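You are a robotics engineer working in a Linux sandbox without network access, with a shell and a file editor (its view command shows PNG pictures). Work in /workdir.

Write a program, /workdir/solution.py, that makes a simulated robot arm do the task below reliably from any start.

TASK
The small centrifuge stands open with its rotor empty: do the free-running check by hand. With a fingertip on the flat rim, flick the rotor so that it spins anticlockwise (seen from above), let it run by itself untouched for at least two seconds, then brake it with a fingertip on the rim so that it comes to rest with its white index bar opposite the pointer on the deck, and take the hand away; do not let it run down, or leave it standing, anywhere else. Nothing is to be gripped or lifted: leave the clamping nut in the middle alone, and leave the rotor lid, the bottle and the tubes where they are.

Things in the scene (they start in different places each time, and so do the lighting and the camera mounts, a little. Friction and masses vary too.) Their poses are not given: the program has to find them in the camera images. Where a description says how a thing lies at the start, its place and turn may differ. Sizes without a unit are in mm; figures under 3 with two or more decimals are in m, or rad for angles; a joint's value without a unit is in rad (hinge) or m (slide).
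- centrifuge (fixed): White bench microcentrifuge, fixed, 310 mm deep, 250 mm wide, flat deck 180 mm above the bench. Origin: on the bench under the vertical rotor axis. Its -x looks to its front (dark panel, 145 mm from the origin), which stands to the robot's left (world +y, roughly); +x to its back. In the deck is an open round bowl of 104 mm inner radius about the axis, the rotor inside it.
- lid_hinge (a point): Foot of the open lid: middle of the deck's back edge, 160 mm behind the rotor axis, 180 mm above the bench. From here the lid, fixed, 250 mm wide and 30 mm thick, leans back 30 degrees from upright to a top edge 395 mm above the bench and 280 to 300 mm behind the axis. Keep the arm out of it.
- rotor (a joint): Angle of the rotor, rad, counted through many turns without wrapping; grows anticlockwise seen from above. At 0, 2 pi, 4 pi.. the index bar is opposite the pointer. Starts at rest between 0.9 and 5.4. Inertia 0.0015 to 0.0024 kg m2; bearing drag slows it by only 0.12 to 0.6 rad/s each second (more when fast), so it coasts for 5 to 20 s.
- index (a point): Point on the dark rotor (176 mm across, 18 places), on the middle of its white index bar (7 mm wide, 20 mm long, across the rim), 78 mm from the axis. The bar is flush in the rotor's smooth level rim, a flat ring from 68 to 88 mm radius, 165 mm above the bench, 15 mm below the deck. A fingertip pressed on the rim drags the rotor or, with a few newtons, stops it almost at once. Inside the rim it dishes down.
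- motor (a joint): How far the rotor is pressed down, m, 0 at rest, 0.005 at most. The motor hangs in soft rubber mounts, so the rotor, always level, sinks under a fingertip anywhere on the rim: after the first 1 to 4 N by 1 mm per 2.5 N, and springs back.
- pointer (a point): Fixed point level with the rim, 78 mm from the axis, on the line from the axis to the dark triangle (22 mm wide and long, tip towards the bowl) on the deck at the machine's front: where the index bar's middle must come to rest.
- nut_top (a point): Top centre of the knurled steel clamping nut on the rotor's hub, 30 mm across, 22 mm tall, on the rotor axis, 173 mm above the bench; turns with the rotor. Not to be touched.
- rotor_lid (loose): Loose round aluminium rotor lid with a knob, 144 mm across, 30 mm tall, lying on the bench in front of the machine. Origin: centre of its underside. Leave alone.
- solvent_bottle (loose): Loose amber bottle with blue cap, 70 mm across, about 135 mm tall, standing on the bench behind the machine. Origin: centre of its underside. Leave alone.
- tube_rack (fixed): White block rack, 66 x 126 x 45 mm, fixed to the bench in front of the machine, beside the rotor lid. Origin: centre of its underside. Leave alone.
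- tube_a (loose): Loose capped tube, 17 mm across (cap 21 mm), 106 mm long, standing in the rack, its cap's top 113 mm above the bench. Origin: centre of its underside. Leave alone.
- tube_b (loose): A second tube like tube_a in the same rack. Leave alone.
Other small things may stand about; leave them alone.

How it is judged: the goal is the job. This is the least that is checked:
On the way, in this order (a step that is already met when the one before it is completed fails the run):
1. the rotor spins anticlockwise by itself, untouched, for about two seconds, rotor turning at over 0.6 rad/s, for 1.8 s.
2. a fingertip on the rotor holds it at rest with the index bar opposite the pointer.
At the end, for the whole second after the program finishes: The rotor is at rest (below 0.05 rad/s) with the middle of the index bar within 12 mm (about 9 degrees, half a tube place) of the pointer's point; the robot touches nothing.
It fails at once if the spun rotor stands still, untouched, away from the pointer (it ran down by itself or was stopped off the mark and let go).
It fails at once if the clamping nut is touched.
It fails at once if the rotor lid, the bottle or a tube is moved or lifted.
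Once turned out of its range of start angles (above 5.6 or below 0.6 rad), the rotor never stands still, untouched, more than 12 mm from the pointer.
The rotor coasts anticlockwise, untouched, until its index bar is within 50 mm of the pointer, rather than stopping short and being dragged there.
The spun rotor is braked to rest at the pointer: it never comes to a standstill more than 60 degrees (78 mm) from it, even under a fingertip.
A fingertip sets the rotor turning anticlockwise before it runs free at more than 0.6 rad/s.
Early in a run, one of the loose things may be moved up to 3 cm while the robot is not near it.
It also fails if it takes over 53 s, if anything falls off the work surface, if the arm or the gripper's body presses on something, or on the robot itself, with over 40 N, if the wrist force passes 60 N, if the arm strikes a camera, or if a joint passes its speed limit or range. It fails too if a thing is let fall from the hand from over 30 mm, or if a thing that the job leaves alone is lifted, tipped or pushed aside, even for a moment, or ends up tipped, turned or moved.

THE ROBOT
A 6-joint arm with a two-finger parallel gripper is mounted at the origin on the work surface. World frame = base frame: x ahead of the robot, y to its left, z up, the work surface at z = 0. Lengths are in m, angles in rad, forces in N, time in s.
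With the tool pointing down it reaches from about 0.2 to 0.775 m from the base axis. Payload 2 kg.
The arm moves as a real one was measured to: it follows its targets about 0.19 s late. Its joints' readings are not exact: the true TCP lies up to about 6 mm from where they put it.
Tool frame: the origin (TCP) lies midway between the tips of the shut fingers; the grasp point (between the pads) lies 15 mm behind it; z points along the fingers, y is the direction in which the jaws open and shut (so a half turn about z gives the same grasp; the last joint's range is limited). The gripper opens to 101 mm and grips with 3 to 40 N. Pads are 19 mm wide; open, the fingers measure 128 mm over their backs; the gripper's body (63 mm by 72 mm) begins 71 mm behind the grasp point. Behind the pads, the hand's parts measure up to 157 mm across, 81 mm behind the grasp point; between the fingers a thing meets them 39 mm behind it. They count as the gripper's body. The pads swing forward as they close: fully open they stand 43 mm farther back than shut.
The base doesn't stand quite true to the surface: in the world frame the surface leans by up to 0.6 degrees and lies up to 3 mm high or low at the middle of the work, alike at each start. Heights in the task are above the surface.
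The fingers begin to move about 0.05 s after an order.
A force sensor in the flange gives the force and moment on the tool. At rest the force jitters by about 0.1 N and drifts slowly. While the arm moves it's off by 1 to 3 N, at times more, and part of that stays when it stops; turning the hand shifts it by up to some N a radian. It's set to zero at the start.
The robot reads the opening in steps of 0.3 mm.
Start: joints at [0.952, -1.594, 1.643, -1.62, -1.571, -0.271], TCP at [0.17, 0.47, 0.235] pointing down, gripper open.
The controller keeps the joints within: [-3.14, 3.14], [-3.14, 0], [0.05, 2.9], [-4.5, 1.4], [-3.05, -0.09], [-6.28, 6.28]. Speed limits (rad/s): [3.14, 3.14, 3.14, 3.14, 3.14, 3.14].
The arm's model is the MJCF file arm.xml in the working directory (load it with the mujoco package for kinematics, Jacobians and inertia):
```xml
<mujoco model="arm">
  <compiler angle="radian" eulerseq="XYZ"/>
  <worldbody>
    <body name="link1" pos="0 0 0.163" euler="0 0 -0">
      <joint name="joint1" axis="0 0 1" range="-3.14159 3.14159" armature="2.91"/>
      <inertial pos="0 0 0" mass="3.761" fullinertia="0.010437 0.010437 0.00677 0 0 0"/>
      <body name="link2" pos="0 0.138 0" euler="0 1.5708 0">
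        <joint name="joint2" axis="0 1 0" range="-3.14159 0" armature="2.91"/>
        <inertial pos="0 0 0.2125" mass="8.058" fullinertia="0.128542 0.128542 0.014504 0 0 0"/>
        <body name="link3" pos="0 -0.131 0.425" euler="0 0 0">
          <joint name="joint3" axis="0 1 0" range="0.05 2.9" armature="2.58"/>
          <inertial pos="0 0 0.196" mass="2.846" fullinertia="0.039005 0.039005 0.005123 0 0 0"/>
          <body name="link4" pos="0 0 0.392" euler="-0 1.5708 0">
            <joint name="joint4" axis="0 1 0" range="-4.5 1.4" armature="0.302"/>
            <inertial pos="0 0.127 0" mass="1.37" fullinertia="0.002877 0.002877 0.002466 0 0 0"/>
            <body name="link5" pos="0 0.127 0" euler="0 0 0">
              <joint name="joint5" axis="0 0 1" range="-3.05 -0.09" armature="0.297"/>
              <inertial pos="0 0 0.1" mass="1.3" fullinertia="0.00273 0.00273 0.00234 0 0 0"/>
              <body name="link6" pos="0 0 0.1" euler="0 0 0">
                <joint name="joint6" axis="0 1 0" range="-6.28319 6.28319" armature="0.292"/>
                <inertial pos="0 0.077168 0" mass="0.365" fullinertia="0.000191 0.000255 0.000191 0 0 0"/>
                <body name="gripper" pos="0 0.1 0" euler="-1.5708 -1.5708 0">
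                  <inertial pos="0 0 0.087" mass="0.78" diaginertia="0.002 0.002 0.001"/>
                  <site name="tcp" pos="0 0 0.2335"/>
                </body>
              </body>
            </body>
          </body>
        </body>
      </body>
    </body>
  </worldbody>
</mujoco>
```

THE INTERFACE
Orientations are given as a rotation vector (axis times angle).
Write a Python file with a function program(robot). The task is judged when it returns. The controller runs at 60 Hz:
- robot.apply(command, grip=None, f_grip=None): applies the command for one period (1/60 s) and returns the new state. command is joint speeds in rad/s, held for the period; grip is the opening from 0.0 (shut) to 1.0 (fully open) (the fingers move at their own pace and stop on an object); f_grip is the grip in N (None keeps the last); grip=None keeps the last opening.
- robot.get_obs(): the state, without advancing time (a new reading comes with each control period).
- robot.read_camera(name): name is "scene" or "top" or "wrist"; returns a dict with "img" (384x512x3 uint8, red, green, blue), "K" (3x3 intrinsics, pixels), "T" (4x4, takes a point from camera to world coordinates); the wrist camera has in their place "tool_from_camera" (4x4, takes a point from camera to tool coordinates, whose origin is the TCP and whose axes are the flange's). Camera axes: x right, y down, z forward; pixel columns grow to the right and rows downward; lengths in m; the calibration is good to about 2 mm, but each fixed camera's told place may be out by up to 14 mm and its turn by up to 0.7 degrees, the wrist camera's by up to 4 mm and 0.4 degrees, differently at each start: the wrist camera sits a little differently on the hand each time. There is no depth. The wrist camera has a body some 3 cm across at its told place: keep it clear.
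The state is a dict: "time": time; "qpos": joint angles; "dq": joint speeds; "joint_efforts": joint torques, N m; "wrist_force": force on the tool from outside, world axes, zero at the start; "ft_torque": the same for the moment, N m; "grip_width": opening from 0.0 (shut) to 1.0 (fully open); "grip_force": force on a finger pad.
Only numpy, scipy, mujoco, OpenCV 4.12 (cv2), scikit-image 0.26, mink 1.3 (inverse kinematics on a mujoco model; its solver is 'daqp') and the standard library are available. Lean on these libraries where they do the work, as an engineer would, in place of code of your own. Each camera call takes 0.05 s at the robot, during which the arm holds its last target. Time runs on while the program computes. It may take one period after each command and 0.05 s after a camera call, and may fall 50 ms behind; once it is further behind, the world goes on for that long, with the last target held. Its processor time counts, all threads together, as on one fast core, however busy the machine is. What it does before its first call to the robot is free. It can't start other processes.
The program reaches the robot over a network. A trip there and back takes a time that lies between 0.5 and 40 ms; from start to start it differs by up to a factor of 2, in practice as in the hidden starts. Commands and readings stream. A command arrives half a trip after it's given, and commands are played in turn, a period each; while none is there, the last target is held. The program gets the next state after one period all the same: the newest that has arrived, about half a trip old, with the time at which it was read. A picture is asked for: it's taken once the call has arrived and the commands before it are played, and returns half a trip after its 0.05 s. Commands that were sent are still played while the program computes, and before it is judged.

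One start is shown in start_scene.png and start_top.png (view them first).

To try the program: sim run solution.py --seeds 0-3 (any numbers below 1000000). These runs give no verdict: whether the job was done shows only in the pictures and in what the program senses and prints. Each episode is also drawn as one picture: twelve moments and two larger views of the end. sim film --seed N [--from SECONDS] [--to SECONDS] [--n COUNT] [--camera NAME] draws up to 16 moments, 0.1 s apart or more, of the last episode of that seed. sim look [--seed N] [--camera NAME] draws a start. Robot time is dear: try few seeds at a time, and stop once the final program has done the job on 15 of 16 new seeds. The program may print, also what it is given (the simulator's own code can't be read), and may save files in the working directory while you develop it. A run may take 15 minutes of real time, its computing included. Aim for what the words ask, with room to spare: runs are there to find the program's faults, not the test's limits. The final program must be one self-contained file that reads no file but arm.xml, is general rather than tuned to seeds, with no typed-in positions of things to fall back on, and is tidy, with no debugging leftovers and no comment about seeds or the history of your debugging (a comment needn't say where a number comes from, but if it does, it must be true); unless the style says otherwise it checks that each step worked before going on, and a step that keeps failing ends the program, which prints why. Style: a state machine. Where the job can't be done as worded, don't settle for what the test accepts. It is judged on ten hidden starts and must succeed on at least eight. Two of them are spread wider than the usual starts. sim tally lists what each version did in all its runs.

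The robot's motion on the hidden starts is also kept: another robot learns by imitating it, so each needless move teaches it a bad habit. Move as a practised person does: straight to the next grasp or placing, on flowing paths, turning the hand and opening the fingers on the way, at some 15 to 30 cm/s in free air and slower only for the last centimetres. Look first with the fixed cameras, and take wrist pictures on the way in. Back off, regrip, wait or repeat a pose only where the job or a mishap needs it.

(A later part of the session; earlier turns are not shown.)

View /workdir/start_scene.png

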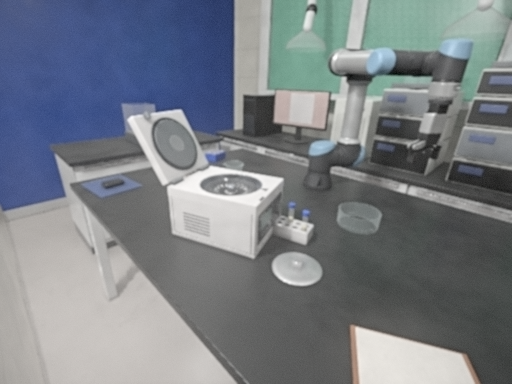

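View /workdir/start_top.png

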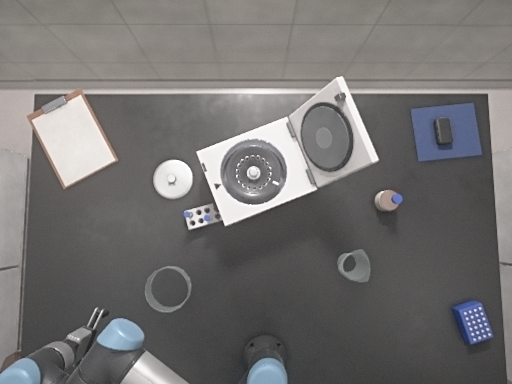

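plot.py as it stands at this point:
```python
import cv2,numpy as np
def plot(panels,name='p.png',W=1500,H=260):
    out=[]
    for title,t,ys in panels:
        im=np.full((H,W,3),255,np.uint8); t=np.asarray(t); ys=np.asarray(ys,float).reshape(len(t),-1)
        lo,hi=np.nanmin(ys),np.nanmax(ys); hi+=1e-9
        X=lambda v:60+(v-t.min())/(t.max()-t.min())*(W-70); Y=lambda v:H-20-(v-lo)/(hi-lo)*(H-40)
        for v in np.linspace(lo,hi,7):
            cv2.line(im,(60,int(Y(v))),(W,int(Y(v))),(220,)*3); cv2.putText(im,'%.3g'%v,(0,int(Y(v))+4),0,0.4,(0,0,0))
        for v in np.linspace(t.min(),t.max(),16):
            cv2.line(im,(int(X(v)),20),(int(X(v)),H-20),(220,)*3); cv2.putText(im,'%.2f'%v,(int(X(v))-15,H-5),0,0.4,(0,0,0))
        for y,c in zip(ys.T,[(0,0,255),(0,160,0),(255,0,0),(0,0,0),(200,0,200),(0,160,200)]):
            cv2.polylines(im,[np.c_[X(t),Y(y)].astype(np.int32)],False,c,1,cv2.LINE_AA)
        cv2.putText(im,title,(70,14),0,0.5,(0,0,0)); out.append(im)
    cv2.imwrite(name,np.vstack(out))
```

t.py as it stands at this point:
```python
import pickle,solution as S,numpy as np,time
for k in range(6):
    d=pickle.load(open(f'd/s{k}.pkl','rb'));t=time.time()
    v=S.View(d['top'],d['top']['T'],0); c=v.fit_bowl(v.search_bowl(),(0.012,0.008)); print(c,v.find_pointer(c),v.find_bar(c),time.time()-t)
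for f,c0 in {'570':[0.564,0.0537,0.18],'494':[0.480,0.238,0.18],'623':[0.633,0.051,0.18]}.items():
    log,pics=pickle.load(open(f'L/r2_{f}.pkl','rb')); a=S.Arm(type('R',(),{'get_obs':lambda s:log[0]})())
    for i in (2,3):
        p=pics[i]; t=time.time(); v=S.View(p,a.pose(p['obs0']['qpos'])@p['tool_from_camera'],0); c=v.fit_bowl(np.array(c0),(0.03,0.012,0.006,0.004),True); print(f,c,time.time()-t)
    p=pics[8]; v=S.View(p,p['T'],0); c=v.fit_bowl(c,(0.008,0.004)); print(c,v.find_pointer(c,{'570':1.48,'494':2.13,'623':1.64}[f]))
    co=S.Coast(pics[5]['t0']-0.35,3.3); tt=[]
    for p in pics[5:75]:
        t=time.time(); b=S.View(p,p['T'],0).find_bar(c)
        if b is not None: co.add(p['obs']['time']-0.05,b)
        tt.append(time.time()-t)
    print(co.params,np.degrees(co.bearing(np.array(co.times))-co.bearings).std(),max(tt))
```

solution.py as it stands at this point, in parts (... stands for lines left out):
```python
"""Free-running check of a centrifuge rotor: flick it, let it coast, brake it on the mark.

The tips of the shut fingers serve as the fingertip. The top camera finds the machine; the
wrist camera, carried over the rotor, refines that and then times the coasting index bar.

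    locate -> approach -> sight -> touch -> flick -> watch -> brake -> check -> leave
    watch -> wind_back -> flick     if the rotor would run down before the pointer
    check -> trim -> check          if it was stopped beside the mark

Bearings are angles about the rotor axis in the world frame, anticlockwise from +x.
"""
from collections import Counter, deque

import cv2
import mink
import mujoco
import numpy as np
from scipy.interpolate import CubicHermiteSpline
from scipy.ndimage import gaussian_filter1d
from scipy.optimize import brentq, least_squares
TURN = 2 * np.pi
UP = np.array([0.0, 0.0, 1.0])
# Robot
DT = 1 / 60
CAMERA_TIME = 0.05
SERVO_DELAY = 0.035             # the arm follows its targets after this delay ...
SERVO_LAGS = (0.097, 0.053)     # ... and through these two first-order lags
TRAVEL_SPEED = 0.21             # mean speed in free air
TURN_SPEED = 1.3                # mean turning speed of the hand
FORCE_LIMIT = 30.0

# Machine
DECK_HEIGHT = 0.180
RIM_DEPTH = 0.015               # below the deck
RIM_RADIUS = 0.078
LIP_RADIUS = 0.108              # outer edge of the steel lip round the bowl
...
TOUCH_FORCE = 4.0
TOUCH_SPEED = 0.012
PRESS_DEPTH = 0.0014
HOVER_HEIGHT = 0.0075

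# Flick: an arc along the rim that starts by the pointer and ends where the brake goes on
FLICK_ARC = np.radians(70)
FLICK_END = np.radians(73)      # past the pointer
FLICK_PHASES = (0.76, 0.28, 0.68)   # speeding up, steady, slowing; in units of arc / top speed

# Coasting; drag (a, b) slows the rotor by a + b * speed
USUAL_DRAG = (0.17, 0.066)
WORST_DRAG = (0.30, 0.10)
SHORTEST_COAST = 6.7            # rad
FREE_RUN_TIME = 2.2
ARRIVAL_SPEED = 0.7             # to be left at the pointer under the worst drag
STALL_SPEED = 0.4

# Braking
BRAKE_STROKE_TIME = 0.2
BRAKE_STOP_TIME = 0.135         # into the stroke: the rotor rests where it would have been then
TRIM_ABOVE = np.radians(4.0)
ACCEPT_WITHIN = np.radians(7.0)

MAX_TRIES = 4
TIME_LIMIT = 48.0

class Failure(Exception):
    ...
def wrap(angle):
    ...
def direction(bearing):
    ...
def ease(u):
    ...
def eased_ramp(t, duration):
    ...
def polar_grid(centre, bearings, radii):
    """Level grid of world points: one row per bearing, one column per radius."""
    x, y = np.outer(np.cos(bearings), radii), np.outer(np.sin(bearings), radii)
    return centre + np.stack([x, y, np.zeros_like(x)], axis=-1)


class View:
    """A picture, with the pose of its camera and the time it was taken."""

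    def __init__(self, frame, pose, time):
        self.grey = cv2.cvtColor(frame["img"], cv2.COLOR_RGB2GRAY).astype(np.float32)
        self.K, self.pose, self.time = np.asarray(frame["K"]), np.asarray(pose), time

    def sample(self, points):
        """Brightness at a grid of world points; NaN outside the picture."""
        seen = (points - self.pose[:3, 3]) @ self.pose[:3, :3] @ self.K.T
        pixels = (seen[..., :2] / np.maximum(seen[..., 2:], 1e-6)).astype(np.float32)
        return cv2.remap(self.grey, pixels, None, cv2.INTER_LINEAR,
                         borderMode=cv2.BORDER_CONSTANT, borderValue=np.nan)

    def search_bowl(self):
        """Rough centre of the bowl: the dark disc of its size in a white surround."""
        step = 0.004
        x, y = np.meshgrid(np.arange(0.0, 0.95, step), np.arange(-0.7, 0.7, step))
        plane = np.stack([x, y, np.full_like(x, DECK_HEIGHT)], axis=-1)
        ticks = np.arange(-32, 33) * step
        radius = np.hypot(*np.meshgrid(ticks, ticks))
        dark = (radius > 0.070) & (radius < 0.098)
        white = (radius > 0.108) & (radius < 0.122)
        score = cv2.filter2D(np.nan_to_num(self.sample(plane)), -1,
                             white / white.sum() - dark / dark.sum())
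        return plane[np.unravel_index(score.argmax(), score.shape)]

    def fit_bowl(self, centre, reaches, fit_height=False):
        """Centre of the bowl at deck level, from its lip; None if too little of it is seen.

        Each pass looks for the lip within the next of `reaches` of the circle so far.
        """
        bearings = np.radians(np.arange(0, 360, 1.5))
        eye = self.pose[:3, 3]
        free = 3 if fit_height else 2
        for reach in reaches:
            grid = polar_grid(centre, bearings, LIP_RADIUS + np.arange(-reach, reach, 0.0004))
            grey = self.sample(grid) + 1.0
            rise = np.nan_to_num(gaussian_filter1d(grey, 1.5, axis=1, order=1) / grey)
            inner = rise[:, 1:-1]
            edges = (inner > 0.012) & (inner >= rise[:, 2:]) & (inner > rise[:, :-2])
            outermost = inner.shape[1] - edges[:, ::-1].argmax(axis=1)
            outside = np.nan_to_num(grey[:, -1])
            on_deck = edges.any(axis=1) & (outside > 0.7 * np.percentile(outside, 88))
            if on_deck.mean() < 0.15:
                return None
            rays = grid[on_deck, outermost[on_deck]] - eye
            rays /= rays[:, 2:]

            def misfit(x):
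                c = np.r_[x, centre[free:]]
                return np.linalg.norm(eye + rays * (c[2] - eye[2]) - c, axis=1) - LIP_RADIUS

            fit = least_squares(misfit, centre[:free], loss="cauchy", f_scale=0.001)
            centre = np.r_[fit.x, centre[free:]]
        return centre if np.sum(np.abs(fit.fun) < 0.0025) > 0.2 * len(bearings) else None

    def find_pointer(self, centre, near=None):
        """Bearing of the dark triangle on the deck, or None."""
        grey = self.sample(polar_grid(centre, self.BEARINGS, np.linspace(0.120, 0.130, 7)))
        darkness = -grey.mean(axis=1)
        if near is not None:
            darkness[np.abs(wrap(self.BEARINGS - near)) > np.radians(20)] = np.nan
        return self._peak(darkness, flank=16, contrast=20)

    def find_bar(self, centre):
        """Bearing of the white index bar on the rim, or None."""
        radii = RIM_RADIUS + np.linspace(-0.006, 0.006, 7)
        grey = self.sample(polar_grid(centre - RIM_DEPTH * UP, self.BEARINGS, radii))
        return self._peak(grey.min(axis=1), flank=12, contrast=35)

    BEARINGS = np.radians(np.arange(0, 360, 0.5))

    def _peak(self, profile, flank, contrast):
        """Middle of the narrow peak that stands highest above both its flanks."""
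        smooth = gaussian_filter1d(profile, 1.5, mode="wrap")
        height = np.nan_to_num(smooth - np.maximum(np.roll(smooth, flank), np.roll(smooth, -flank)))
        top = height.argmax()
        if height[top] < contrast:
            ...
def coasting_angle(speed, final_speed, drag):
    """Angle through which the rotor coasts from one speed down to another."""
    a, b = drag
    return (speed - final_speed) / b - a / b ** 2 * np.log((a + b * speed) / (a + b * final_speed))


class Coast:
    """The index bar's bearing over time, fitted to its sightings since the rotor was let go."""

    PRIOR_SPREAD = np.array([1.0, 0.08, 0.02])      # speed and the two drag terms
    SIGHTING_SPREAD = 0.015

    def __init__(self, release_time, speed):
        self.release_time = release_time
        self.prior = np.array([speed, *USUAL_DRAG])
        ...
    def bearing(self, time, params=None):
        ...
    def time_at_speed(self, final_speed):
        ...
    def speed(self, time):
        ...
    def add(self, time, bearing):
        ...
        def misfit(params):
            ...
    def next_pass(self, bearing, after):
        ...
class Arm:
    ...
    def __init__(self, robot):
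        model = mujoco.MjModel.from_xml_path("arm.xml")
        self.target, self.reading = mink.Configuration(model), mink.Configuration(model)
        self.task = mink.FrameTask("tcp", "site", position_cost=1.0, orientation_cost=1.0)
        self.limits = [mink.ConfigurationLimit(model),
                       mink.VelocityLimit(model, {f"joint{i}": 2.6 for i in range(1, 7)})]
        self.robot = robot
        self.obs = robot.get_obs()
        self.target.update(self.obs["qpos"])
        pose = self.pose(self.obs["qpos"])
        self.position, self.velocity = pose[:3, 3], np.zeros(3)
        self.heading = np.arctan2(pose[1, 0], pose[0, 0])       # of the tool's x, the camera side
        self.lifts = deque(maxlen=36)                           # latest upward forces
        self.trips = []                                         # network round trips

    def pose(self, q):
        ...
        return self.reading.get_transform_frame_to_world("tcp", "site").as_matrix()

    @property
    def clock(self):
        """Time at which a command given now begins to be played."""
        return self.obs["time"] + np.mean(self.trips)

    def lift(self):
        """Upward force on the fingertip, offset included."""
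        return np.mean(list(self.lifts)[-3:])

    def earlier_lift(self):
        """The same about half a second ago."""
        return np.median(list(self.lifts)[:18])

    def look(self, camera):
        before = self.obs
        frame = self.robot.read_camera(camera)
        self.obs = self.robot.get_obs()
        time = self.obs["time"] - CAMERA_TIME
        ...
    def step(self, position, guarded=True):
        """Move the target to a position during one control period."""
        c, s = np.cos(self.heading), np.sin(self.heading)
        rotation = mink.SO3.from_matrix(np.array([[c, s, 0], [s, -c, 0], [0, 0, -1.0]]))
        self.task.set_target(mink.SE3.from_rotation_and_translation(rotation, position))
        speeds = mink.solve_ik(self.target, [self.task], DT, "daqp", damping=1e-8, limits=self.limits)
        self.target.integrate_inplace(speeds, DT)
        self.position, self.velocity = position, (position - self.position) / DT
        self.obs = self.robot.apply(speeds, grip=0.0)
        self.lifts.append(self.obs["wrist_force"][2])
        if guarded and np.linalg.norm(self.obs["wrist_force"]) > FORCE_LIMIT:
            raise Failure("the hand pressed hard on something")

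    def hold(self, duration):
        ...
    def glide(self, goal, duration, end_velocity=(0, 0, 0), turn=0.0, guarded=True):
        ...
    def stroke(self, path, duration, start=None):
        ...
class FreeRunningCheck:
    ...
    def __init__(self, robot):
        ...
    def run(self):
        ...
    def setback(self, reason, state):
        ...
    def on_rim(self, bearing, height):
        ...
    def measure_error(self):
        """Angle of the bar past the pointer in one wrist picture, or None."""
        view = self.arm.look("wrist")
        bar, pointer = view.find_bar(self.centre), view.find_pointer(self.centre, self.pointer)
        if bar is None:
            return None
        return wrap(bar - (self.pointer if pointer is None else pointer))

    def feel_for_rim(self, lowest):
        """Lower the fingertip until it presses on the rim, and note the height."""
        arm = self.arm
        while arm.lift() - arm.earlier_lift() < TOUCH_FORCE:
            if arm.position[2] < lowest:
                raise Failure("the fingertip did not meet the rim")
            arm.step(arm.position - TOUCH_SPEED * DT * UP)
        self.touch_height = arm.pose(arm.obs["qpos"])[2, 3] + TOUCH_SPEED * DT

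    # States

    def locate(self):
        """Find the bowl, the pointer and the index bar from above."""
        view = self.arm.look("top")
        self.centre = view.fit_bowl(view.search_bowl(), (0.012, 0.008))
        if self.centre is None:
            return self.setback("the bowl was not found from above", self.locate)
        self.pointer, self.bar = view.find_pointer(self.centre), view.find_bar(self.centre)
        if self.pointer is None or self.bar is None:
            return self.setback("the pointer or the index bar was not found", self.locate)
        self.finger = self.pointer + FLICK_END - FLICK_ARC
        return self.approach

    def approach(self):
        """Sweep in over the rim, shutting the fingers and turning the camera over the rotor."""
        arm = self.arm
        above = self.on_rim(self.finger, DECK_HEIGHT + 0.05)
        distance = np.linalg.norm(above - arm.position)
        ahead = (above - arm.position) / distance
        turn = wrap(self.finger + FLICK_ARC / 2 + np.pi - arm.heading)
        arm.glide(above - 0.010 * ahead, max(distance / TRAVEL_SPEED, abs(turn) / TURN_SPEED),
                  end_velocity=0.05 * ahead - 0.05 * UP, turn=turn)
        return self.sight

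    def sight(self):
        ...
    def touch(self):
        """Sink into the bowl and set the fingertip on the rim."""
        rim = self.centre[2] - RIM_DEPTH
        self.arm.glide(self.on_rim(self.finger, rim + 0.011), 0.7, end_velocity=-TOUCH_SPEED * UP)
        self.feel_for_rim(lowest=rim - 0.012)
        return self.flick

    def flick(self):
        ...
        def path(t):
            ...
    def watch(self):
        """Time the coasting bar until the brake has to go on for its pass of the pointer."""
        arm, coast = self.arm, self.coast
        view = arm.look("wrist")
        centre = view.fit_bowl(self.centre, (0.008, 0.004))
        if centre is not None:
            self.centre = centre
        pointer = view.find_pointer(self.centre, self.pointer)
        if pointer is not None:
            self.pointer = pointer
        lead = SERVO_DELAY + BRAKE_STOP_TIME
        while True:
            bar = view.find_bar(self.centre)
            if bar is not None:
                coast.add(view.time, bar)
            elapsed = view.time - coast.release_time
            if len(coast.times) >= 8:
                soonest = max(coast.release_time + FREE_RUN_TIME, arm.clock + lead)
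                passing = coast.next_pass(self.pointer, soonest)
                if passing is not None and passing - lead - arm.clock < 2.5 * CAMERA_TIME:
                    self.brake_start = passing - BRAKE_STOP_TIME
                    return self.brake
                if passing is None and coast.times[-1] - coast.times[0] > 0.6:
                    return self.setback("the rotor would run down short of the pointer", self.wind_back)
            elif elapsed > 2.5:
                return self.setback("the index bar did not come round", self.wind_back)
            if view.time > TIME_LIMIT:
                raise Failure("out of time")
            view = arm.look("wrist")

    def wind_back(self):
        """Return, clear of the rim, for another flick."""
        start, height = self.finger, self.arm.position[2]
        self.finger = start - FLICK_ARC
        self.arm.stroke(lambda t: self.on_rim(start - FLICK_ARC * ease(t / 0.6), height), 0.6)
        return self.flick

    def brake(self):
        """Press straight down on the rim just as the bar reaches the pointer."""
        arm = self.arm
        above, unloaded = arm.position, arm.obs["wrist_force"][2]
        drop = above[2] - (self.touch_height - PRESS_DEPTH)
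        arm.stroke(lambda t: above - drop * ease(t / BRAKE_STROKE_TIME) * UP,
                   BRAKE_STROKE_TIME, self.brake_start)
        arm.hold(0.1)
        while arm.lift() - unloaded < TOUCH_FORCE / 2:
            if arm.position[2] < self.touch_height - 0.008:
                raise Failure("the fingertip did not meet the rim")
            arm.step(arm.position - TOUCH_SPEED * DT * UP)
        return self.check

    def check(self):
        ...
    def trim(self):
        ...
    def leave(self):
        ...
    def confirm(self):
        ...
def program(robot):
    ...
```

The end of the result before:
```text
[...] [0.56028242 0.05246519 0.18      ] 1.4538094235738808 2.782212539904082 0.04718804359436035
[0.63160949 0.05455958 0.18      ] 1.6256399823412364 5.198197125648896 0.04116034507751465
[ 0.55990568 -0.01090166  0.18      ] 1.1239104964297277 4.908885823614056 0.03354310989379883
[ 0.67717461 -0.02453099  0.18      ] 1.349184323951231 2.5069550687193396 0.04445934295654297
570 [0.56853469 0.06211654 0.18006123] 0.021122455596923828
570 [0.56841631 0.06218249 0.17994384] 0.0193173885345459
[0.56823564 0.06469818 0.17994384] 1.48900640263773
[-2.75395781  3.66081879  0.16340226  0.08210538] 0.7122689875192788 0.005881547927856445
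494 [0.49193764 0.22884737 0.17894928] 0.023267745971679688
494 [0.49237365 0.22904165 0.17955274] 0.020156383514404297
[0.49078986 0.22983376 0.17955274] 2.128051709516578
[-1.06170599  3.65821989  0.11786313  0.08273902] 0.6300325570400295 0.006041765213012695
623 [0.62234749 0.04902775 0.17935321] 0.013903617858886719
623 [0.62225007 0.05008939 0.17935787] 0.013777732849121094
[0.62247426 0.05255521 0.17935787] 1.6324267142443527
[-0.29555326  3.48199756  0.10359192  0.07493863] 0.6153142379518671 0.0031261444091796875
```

```bash
cd /workdir; python3 - <<'E'
s=open('solution.py').read()
s=s.replace("""        free = 3 if fit_height else 2
""","""        free = 3 if fit_height else 2
        step = 0.0004
        pixel = np.linalg.norm(centre - eye) / self.K[0, 0]
        blur = max(1.5, 0.7 * pixel / step)
""").replace("np.arange(-reach, reach, 0.0004)","np.arange(-reach, reach, step)").replace("gaussian_filter1d(grey, 1.5, axis=1","gaussian_filter1d(grey, blur, axis=1")
s=s.replace("(0.012, 0.008))","(0.014, 0.010))")
open('solution.py','w').write(s)
E
sed -i 's/(0.012,0.008)/(0.014,0.010)/' t.py; python3 t.py | head -6; cat solution.py devtail.py > dev.py; sim run dev.py --seeds 0-3
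```

```text
[0.47672557 0.23407668 0.18      ] 2.09156374743811 4.4753167445856326 0.044301748275756836
[0.62286958 0.04448924 0.18      ] 1.398029414178837 5.943370763483232 0.05198502540588379
[0.56070559 0.05021817 0.18      ] 1.458751107128074 2.7603794136975863 0.0477142333984375
[0.63139803 0.05538212 0.18      ] 1.624079659860243 5.194153800434301 0.03764152526855469
[ 0.55978591 -0.01029111  0.18      ] 1.1213281218237048 4.910027625640751 0.03551626205444336
[ 0.67989425 -0.01902728  0.18      ] 1.3577314024424567 2.5850226104344656 0.04372119903564453
seed 0: ran (11.42 s)
  peaks (forces smoothed over 0.04 s; joint_speed as a share of its limit): {'wrist_N': 8.65, 'joint_speed': 0.23}
  printed:
    Done: the rotor rests +4.6 mm from the pointer.
    locate@0.00 approach@0.05 sight@2.80 touch@2.85 flick@4.33 watch@5.28 brake@7.67 check@8.12 leave@8.52 confirm@10.07
    [('locate', [622.9, 44.5, 180.0], np.float64(80.1)), ('sight', [622.0, 42.7, 179.6], np.float64(80.1)), ('watch', [620.8, 45.5, 179.6], np.float64(81.3))]
    touch 169.0 plan 2.77 fit [3.109 0.282 0.079] n 20 res 0.27/-0.34 free 3.17 wbrake 1.63 ERR 4.0 deg = 42 ms trip 0.6
    L/run_4511_346.pkl
seed 1: ran (10.38 s)
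  peaks (forces smoothed over 0.04 s; joint_speed as a share of its limit): {'wrist_N': 8.1, 'joint_speed': 0.32}
  printed:
    Done: the rotor rests +2.4 mm from the pointer.
    locate@0.00 approach@0.05 sight@1.55 touch@1.60 flick@3.10 watch@3.95 brake@6.68 check@7.08 leave@7.48 confirm@9.03
    [('locate', [476.7, 234.1, 180.0], np.float64(119.8)), ('sight', [492.5, 228.8, 179.1], np.float64(119.8)), ('watch', [490.6, 230.0, 179.1], np.float64(121.6))]
    touch 168.2 plan 3.21 fit [3.528 0.206 0.068] n 32 res 0.58/-0.11 free 3.41 wbrake 2.17 ERR 2.2 deg = 18 ms trip 0.6
    L/run_4406_583.pkl
seed 2: ran (11.17 s)
  peaks (forces smoothed over 0.04 s; joint_speed as a share of its limit): {'wrist_N': 7.89, 'joint_speed': 0.21}
  printed:
    Done: the rotor rests +4.1 mm from the pointer.
    locate@0.00 approach@0.05 sight@2.73 touch@2.78 flick@4.23 watch@5.13 brake@7.46 check@7.88 leave@8.28 confirm@9.82
    [('locate', [631.4, 55.4, 180.0], np.float64(93.1)), ('sight', [622.5, 49.8, 178.8], np.float64(93.1)), ('watch', [622.2, 53.0, 178.8], np.float64(93.5))]
    touch 168.6 plan 2.97 fit [3.308 0.18  0.068] n 30 res 0.55/-0.36 free 3.06 wbrake 2.18 ERR 2.9 deg = 23 ms trip 0.5
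    L/run_4454_258.pkl
seed 3: ran (11.47 s)
  peaks (forces smoothed over 0.04 s; joint_speed as a share of its limit): {'wrist_N': 7.97, 'joint_speed': 0.24}
  printed:
    Done: the rotor rests +4.0 mm from the pointer.
    locate@0.00 approach@0.05 sight@2.53 touch@2.58 flick@4.12 watch@4.92 brake@7.76 check@8.18 leave@8.57 confirm@10.12
    [('locate', [560.7, 50.2, 180.0], np.float64(83.6)), ('sight', [568.8, 62.0, 180.2], np.float64(83.6)), ('watch', [568.1, 64.3, 180.2], np.float64(85.2))]
    touch 168.9 plan 3.41 fit [3.809 0.216 0.071] n 32 res 0.68/-0.32 free 3.51 wbrake 2.29 ERR 3.5 deg = 27 ms trip 0.7
    L/run_4732_228.pkl
seed 0 drawn, picture: /workdir/pics/film_16_0.png
seed 1 drawn, picture: /workdir/pics/film_16_1.png
seed 2 drawn, picture: /workdir/pics/film_16_2.png
seed 3 drawn, picture: /workdir/pics/film_16_3.png
4 run
```

View /workdir/pics/film_16_0.png

```bash
cd /workdir; cat > w.py <<'E'
import pickle,sys,solution as S; from plot import *
P=[];ims=[]
for f in sys.argv[1:]:
    log,pics,ev=pickle.load(open(f,'rb')); a=S.Arm(type('R',(),{'get_obs':lambda s:log[0]})())
    g=lambda k:np.array([l[k] for l in log]); t=g('time'); p=np.array([a.pose(q)[:3,3] for q in g('qpos')])
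    P+=[('F',t,g('wrist_force')),('z',t,np.minimum(p[:,2]*1000,190)),('v',t[1:],np.linalg.norm(np.diff(p,axis=0),axis=1)/np.diff(t))]
    ims+=[pics[i]['img'] for i in (1,-2,-1)]
plot(P,H=190)
cv2.imwrite('a.png',np.vstack([np.hstack(ims[i:i+3]) for i in range(0,len(ims),3)])[:,:,::-1])
E
python3 w.py L/run_4511_346.pkl L/run_4406_583.pkl
```

View /workdir/p.png

View /workdir/a.png

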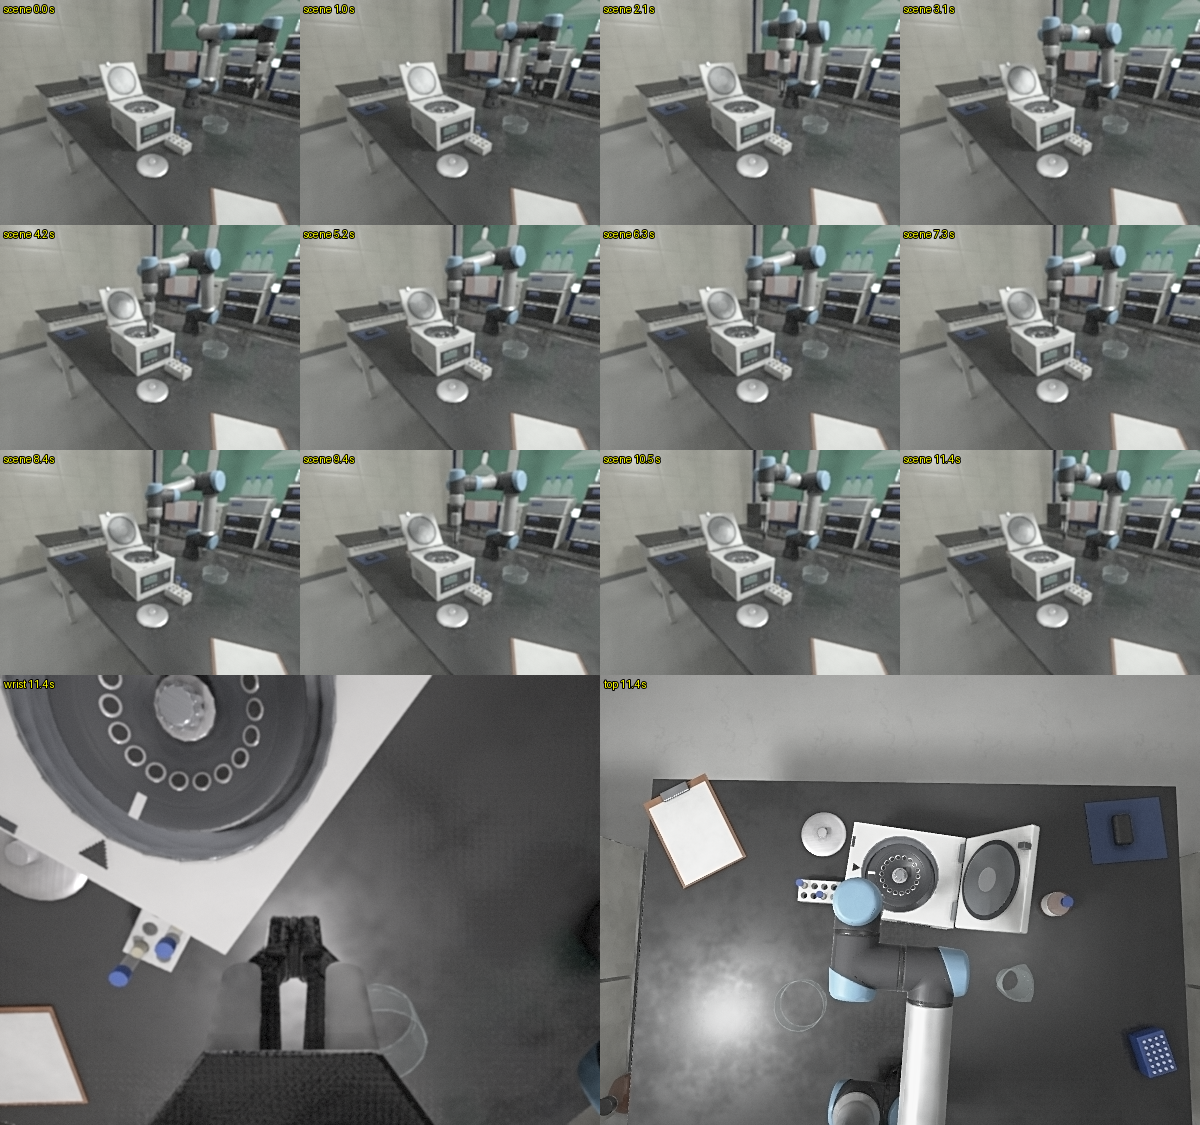

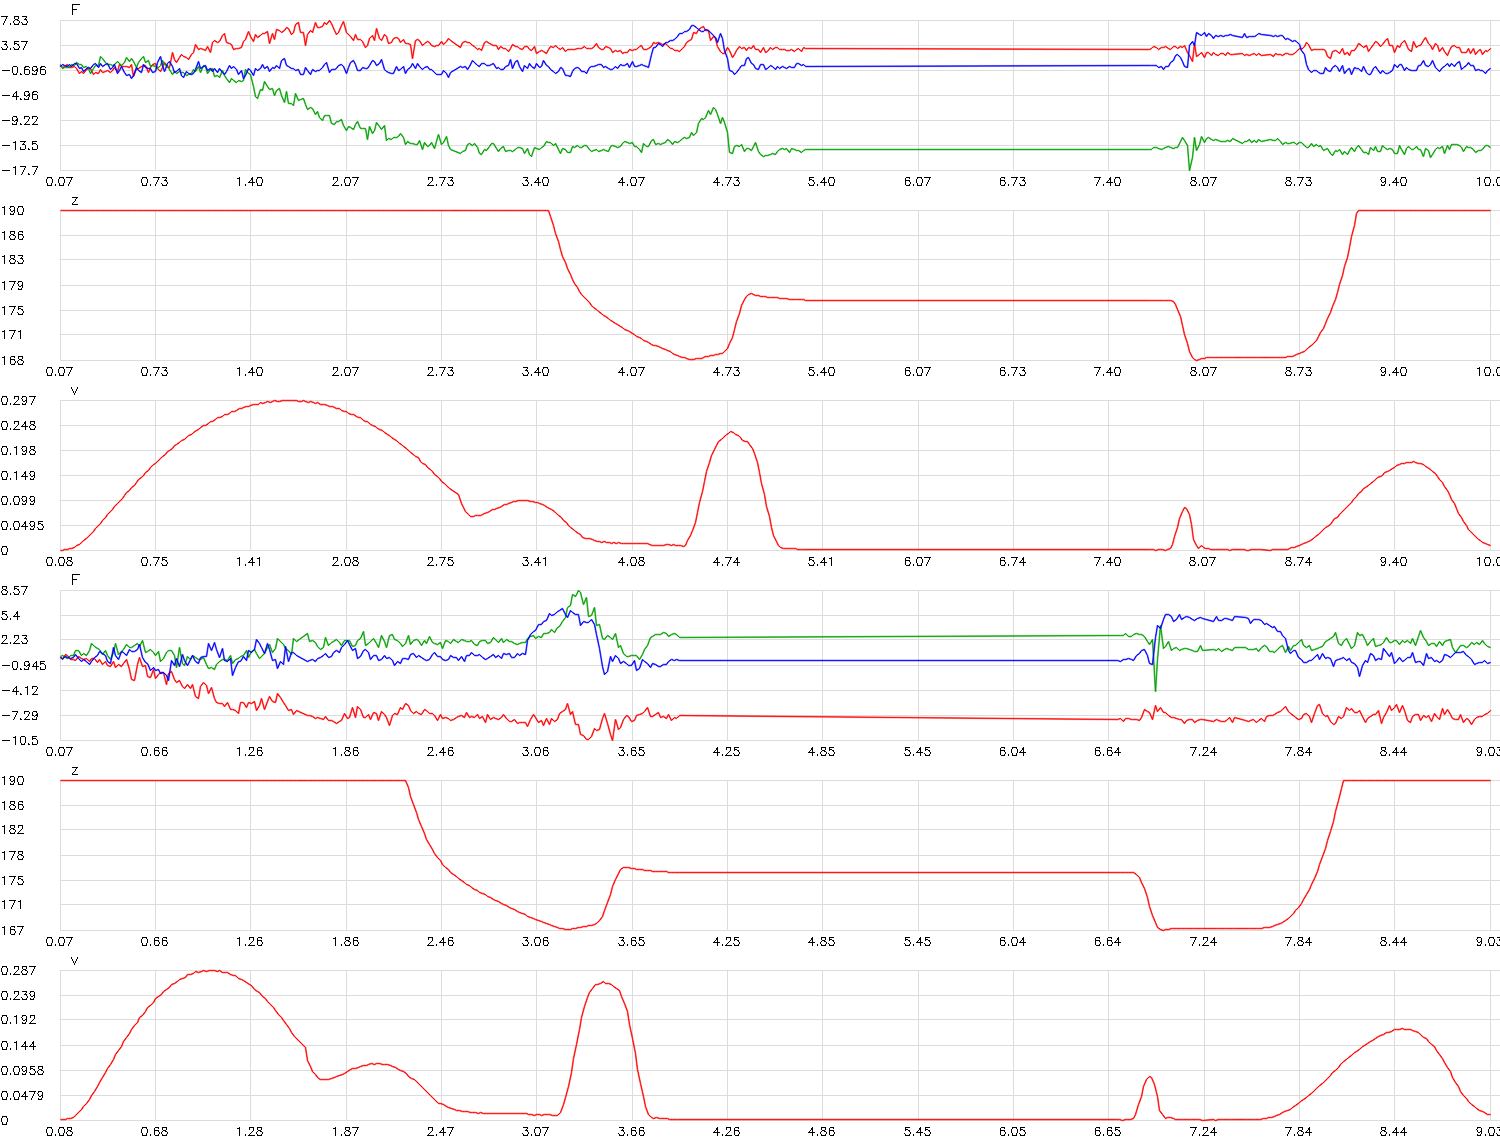

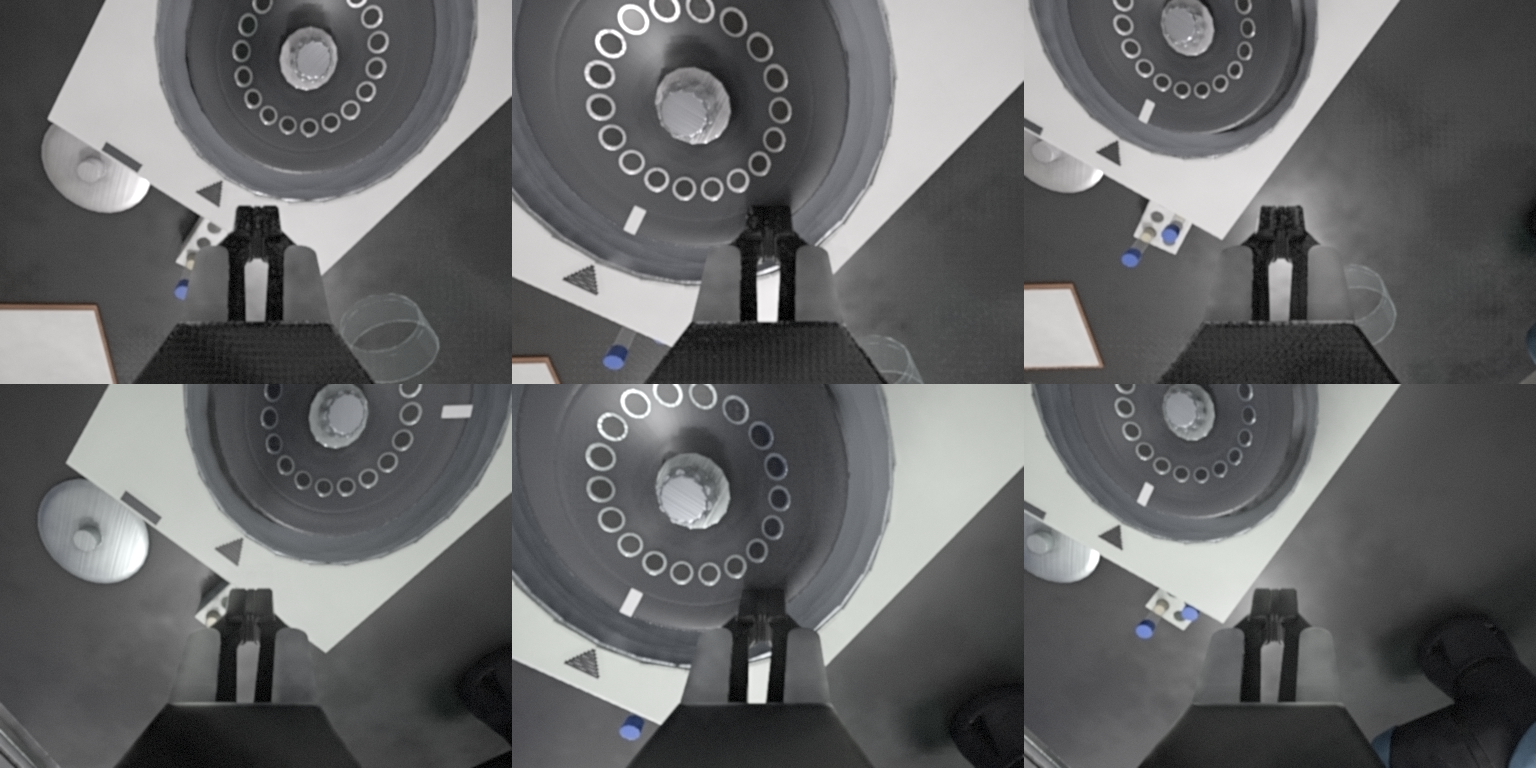

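```bash
cd /workdir; python3 - <<'E'
s=open('solution.py').read()
def R(a,b):
    global s
    assert s.count(a)==1,a
    s=s.replace(a,b)
R("BRAKE_STOP_TIME = 0.135 ","BRAKE_STOP_TIME = 0.16  ")
R("USUAL_DRAG = (0.17, 0.066)","USUAL_DRAG = (0.20, 0.07)")
R("WORST_DRAG = (0.30, 0.10)","WORST_DRAG = (0.35, 0.10)")
R("[1.0, 0.08, 0.02])   ","[1.0, 0.10, 0.02])   ")
R("FORCE_LIMIT = 30.0","FORCE_LIMIT = 25.0              # a sudden rise beyond this is a collision")
R("""        self.lifts = deque(maxlen=36)                           # latest upward forces
""","""        self.forces = deque([self.obs["wrist_force"]] * 36, maxlen=36)
""")
R('''    def lift(self):
        """Upward force on the fingertip, offset included."""
        return np.mean(list(self.lifts)[-3:])

    def earlier_lift(self):
        """The same about half a second ago."""
        return np.median(list(self.lifts)[:18])
''','''    def force_change(self, since=None):
        """Change of the wrist force since a reading, by default over the last half second."""
        forces = np.array(self.forces)
        return forces[-3:].mean(axis=0) - (np.median(forces[:18], axis=0) if since is None else since)
''')
R('''        self.lifts.append(self.obs["wrist_force"][2])
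        if guarded and np.linalg.norm(self.obs["wrist_force"]) > FORCE_LIMIT:''','''        self.forces.append(self.obs["wrist_force"])
        if guarded and np.linalg.norm(self.force_change()) > FORCE_LIMIT:''')
R('''    def feel_for_rim(self, lowest):
        """Lower the fingertip until it presses on the rim, and note the height."""
        arm = self.arm
        while arm.lift() - arm.earlier_lift() < TOUCH_FORCE:
            if arm.position[2] < lowest:
                raise Failure("the fingertip did not meet the rim")
            arm.step(arm.position - TOUCH_SPEED * DT * UP)
        self.touch_height = arm.pose(arm.obs["qpos"])[2, 3] + TOUCH_SPEED * DT
''','''    def press_on_rim(self, force, unloaded=None):
        """Lower the fingertip slowly until the rim pushes back with a force."""
        arm = self.arm
        while arm.force_change(unloaded)[2] < force:
            if arm.position[2] < self.centre[2] - RIM_DEPTH - 0.012:
                raise Failure("the fingertip did not meet the rim")
            arm.step(arm.position - TOUCH_SPEED * DT * UP)
''')
R('''        rim = self.centre[2] - RIM_DEPTH
        self.arm.glide(self.on_rim(self.finger, rim + 0.011), 0.7, end_velocity=-TOUCH_SPEED * UP)
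        self.feel_for_rim(lowest=rim - 0.012)
''','''        arm = self.arm
        just_above = self.on_rim(self.finger, self.centre[2] - RIM_DEPTH + 0.011)
        arm.glide(just_above, 0.7, end_velocity=-TOUCH_SPEED * UP)
        self.press_on_rim(TOUCH_FORCE)
        self.touch_height = arm.pose(arm.obs["qpos"])[2, 3] + TOUCH_SPEED * DT
''')
R('''arm.position, arm.obs["wrist_force"][2]''','''arm.position, arm.obs["wrist_force"]''')
R('''        while arm.lift() - unloaded < TOUCH_FORCE / 2:
            if arm.position[2] < self.touch_height - 0.008:
                raise Failure("the fingertip did not meet the rim")
            arm.step(arm.position - TOUCH_SPEED * DT * UP)
''','''        self.press_on_rim(TOUCH_FORCE / 2, unloaded)
''')
R('''            elapsed = view.time - coast.release_time
            if len(coast.times) >= 8:
''','''            seen = len(coast.times) >= 8
            standing = seen and np.ptp(coast.bearings) < np.radians(2)
            if standing or (not seen and view.time > coast.release_time + 2.5):
                self.coast = None
                return self.setback("the flick did not set the rotor turning", self.wind_back)
            if seen:
''')
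R('''            elif elapsed > 2.5:
                return self.setback("the index bar did not come round", self.wind_back)
''','')
R('''/ 0.6), height), 0.6)
        return self.flick''','''/ 0.6), height), 0.6)
        return self.touch if self.coast is None else self.flick''')
R('''"""Return, clear of the rim, for another flick."""''','''"""Return, clear of the rim, for another flick; a turning rotor is flicked on the run."""''')
R('''    check -> trim''','''    watch -> wind_back -> touch     if the flick missed the rotor
    check -> trim''')
R('''    BEARINGS = np.radians(np.arange(0, 360, 0.5))

    def _peak''','''    def _peak''')
R('''the time it was taken."""

''','''the time it was taken."""

    BEARINGS = np.radians(np.arange(0, 360, 0.5))

''')
open('solution.py','w').write(s)
d=open('devtail.py').read()
d=d.replace("    keep=","""    v=job.arm.look('top'); c=[e for e in ev if e[0]=='locate'][-1][2]; b,p=v.find_bar(c),v.find_pointer(c,job.pointer)
    if b and p: print('top-camera error %.1f deg'%np.degrees(wrap(b-p)))
    keep=""").replace("    job.run()","    FAULT(job)\n    job.run()").replace("class Spy","FAULT=lambda job:None\nclass Spy")
open('devtail.py','w').write(d)
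E
cat solution.py devtail.py > dev.py
cat dev.py - > f1.py <<'E'
def FAULT(job):
    # weak first flick, then a late brake
    global WORST_DRAG, BRAKE_STOP_TIME
    good=WORST_DRAG; WORST_DRAG=(0.08,0.02); BRAKE_STOP_TIME=0.06
    w=job.watch
    @functools.wraps(w)
    def watch():
        global WORST_DRAG
        WORST_DRAG=good; return w()
    job.watch=watch
E
cat dev.py - > f2.py <<'E'
def FAULT(job):
    # false first touch, then an early brake
    global BRAKE_STOP_TIME
    BRAKE_STOP_TIME=0.26
    p=job.press_on_rim; n=[0]
    def press(*a):
        n[0]+=1
        if n[0]>1: p(*a)
    job.press_on_rim=press
E
sim run dev.py --seeds 4-9; sim run f1.py --seeds 10-11; sim run f2.py --seeds 12-13
```

```text
seed 4: ran (11.02 s)
  peaks (forces smoothed over 0.04 s; joint_speed as a share of its limit): {'wrist_N': 8.49, 'joint_speed': 0.25}
  printed:
    Done: the rotor rests -2.5 mm from the pointer.
    locate@0.00 approach@0.05 sight@2.83 touch@2.88 flick@4.13 watch@5.00 brake@7.23 check@7.67 leave@8.07 confirm@9.62
    [('locate', [559.8, -10.3, 180.0], np.float64(64.2)), ('sight', [581.4, -17.4, 176.5], np.float64(64.2)), ('watch', [581.4, -15.3, 176.5], np.float64(68.6))]
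    touch 168.8 plan 3.09 fit [3.384 0.2   0.071] n 27 res 0.56/-0.16 free 2.98 wbrake 2.20 ERR -1.4 deg = -11 ms trip 0.7
    top-camera error -3.6 deg
    L/run_4589_280.pkl
seed 5: ran (11.44 s)
  peaks (forces smoothed over 0.04 s; joint_speed as a share of its limit): {'wrist_N': 7.35, 'joint_speed': 0.31}
  printed:
    Done: the rotor rests +0.8 mm from the pointer.
    locate@0.00 approach@0.05 sight@3.22 touch@3.27 flick@4.45 watch@5.22 brake@7.69 check@8.09 leave@8.49 confirm@10.04
    [('locate', [679.9, -19.0, 180.0], np.float64(77.8)), ('sight', [688.8, -26.6, 176.9], np.float64(77.8)), ('watch', [688.4, -23.9, 176.9], np.float64(79.8))]
    touch 169.9 plan 3.62 fit [4.21  0.226 0.07 ] n 25 res 0.69/0.02 free 3.14 wbrake 2.74 ERR 0.8 deg = 5 ms trip 0.5
    L/run_4485_347.pkl
seed 6: ran (12.42 s)
  peaks (forces smoothed over 0.04 s; joint_speed as a share of its limit): {'wrist_N': 8.01, 'joint_speed': 0.25}
  printed:
    8.4 s: the rotor rests beside the mark; going to 'trim'.
    Done: the rotor rests +1.2 mm from the pointer.
    locate@0.00 approach@0.05 sight@2.42 touch@2.47 flick@4.10 watch@4.82 brake@7.60 check@8.03 trim@8.43 check@9.07 leave@9.47 confirm@11.02
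    [('locate', [480.6, -0.5, 180.0], np.float64(90.2)), ('sight', [481.3, 3.7, 180.3], np.float64(90.2)), ('watch', [480.3, 5.0, 180.3], np.float64(87.3))]
    touch 167.7 plan 4.03 fit [4.264 0.118 0.06 ] n 24 res 0.45/0.39 free 3.45 wbrake 3.09 ERR -13.6 deg = -77 ms trip 0.5
    top-camera error 2.7 deg
    L/run_4369_417.pkl
seed 7: ran (11.32 s, 0.06 s of it while the program computed)
  peaks (forces smoothed over 0.04 s; joint_speed as a share of its limit): {'wrist_N': 8.15, 'joint_speed': 0.28}
  printed:
    Done: the rotor rests -0.6 mm from the pointer.
    locate@0.00 approach@0.05 sight@2.62 touch@2.67 flick@4.12 watch@4.94 brake@7.53 check@7.96 leave@8.37 confirm@9.92
    [('locate', [597.9, 104.0, 180.0], np.float64(76.6)), ('sight', [611.1, 109.6, 179.7], np.float64(76.6)), ('watch', [610.6, 111.9, 179.7], np.float64(78.8))]
    touch 169.5 plan 3.40 fit [3.675 0.232 0.07 ] n 32 res 0.44/-0.25 free 3.31 wbrake 2.22 ERR 0.1 deg = 1 ms trip 0.7
    top-camera error -1.4 deg
    L/run_4234_333.pkl
seed 8: ran (10.65 s)
  peaks (forces smoothed over 0.04 s; joint_speed as a share of its limit): {'wrist_N': 8.22, 'joint_speed': 0.21}
  printed:
    Done: the rotor rests -2.8 mm from the pointer.
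    locate@0.00 approach@0.05 sight@2.33 touch@2.38 flick@4.02 watch@4.95 brake@6.88 check@7.30 leave@7.70 confirm@9.25
    [('locate', [564.3, 94.3, 180.0], np.float64(102.1)), ('sight', [573.1, 105.7, 181.6], np.float64(102.1)), ('watch', [573.0, 107.7, 181.6], np.float64(104.8))]
    touch 169.1 plan 2.86 fit [3.194 0.229 0.072] n 20 res 0.20/0.30 free 2.71 wbrake 2.06 ERR -1.7 deg = -14 ms trip 0.8
    top-camera error -3.0 deg
    L/run_4444_453.pkl
seed 9: ran (11.02 s)
  peaks (forces smoothed over 0.04 s; joint_speed as a share of its limit): {'wrist_N': 7.97, 'joint_speed': 0.19}
  printed:
    Done: the rotor rests -3.4 mm from the pointer.
    locate@0.00 approach@0.05 sight@2.88 touch@2.93 flick@4.53 watch@5.42 brake@7.23 check@7.67 leave@8.07 confirm@9.62
    [('locate', [651.3, 8.1, 180.0], np.float64(114.4)), ('sight', [640.2, 2.8, 180.7], np.float64(114.4)), ('watch', [638.4, 5.2, 180.7], np.float64(113.3))]
    touch 168.6 plan 3.01 fit [3.513 0.178 0.067] n 20 res 0.09/-0.06 free 2.57 wbrake 2.53 ERR -1.7 deg = -12 ms trip 0.4
    top-camera error -1.2 deg
    L/run_4645_344.pkl
seed 4 drawn, picture: /workdir/pics/film_22_4.png
seed 5 drawn, picture: /workdir/pics/film_22_5.png
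seed 6 drawn, picture: /workdir/pics/film_22_6.png
seed 7 drawn, picture: /workdir/pics/film_22_7.png
seed 8 drawn, picture: /workdir/pics/film_22_8.png
seed 9 drawn, picture: /workdir/pics/film_22_9.png
6 run
seed 10: ran (16.13 s, 0.05 s of it while the program computed)
  peaks (forces smoothed over 0.04 s; joint_speed as a share of its limit): {'wrist_N': 7.22, 'joint_speed': 0.29}
  printed:
    6.7 s: the rotor would run down short of the pointer; going to 'wind_back'.
    12.2 s: the rotor rests beside the mark; going to 'trim'.
    Done: the rotor rests +0.1 mm from the pointer.
    locate@0.00 approach@0.05 sight@2.72 touch@2.77 flick@3.92 watch@5.48 wind_back@6.65 flick@7.28 watch@8.03 brake@11.37 check@11.82 trim@12.22 check@12.78 leave@13.18 confirm@14.73
    [('locate', [572.2, 55.2, 180.0], np.float64(66.3)), ('sight', [577.3, 58.5, 176.2], np.float64(66.3)), ('watch', [577.0, 60.7, 176.2], np.float64(63.0))]
    touch 169.5 plan 3.76 fit [3.44  0.125 0.06 ] n 25 res 0.49/1.16 free 3.93 wbrake 2.28 ERR -10.3 deg = -79 ms trip 0.5
    top-camera error 2.7 deg
    L/run_4416_232.pkl
seed 11: ran (12.8 s)
  peaks (forces smoothed over 0.04 s; joint_speed as a share of its limit): {'wrist_N': 7.61, 'joint_speed': 0.25}
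  printed:
    9.0 s: the rotor rests beside the mark; going to 'trim'.
    Done: the rotor rests -0.3 mm from the pointer.
    locate@0.00 approach@0.05 sight@3.05 touch@3.10 flick@4.55 watch@6.03 brake@8.16 check@8.56 trim@8.96 check@9.44 leave@9.85 confirm@11.40
    [('locate', [582.8, -37.5, 180.0], np.float64(58.5)), ('sight', [606.6, -37.7, 179.0], np.float64(58.5)), ('watch', [607.0, -34.6, 179.0], np.float64(61.0))]
    touch 168.8 plan 1.63 fit [1.739 0.159 0.068] n 24 res 0.04/-0.09 free 3.09 wbrake 0.96 ERR 5.1 deg = 92 ms trip 0.7
    top-camera error -1.6 deg
    L/run_4516_361.pkl
seed 10 drawn, picture: /workdir/pics/film_24_10.png
seed 11 drawn, picture: /workdir/pics/film_24_11.png
2 run
seed 12: ran (14.54 s)
  peaks (forces smoothed over 0.04 s; joint_speed as a share of its limit): {'wrist_N': 9.28, 'joint_speed': 0.26}
  printed:
    4.3 s: the flick did not set the rotor turning; going to 'wind_back'.
    10.4 s: the rotor rests beside the mark; going to 'trim'.
    Done: the rotor rests +2.6 mm from the pointer.
    locate@0.00 approach@0.05 sight@2.35 touch@2.40 flick@3.10 watch@3.92 wind_back@4.33 touch@4.96 flick@6.54 watch@7.36 brake@9.59 check@9.99 trim@10.39 check@11.19 leave@11.59 confirm@13.14
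    [('locate', [503.5, 51.4, 180.0], np.float64(81.8)), ('sight', [514.8, 37.0, 179.2], np.float64(81.8)), ('watch', [514.6, 40.0, 179.2], np.float64(83.8))]
    touch 167.3 plan 3.35 fit [3.767 0.186 0.068] n 19 res 0.45/0.36 free 3.03 wbrake 2.55 ERR -23.4 deg = -160 ms trip 0.7
    top-camera error 1.7 deg
    L/run_4489_497.pkl
seed 13: ran (16.62 s)
  peaks (forces smoothed over 0.04 s; joint_speed as a share of its limit): {'wrist_N': 8.25, 'joint_speed': 0.29}
  printed:
    6.2 s: the flick did not set the rotor turning; going to 'wind_back'.
    12.5 s: the rotor rests beside the mark; going to 'trim'.
    Done: the rotor rests +2.3 mm from the pointer.
    locate@0.00 approach@0.05 sight@2.52 touch@2.57 flick@3.27 watch@4.03 wind_back@6.22 touch@6.85 flick@8.57 watch@9.33 brake@11.72 check@12.14 trim@12.54 check@13.26 leave@13.67 confirm@15.22
    [('locate', [632.2, 153.8, 180.0], np.float64(87.9)), ('sight', [619.3, 145.3, 182.2], np.float64(87.9)), ('watch', [619.2, 147.3, 182.2], np.float64(87.0))]
    touch 168.8 plan 3.62 fit [3.993 0.169 0.064] n 24 res 0.28/0.12 free 3.16 wbrake 2.77 ERR -19.0 deg = -120 ms trip 0.9
    top-camera error 2.9 deg
    L/run_4686_483.pkl
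seed 12 drawn, picture: /workdir/pics/film_26_12.png
seed 13 drawn, picture: /workdir/pics/film_26_13.png
2 run
```

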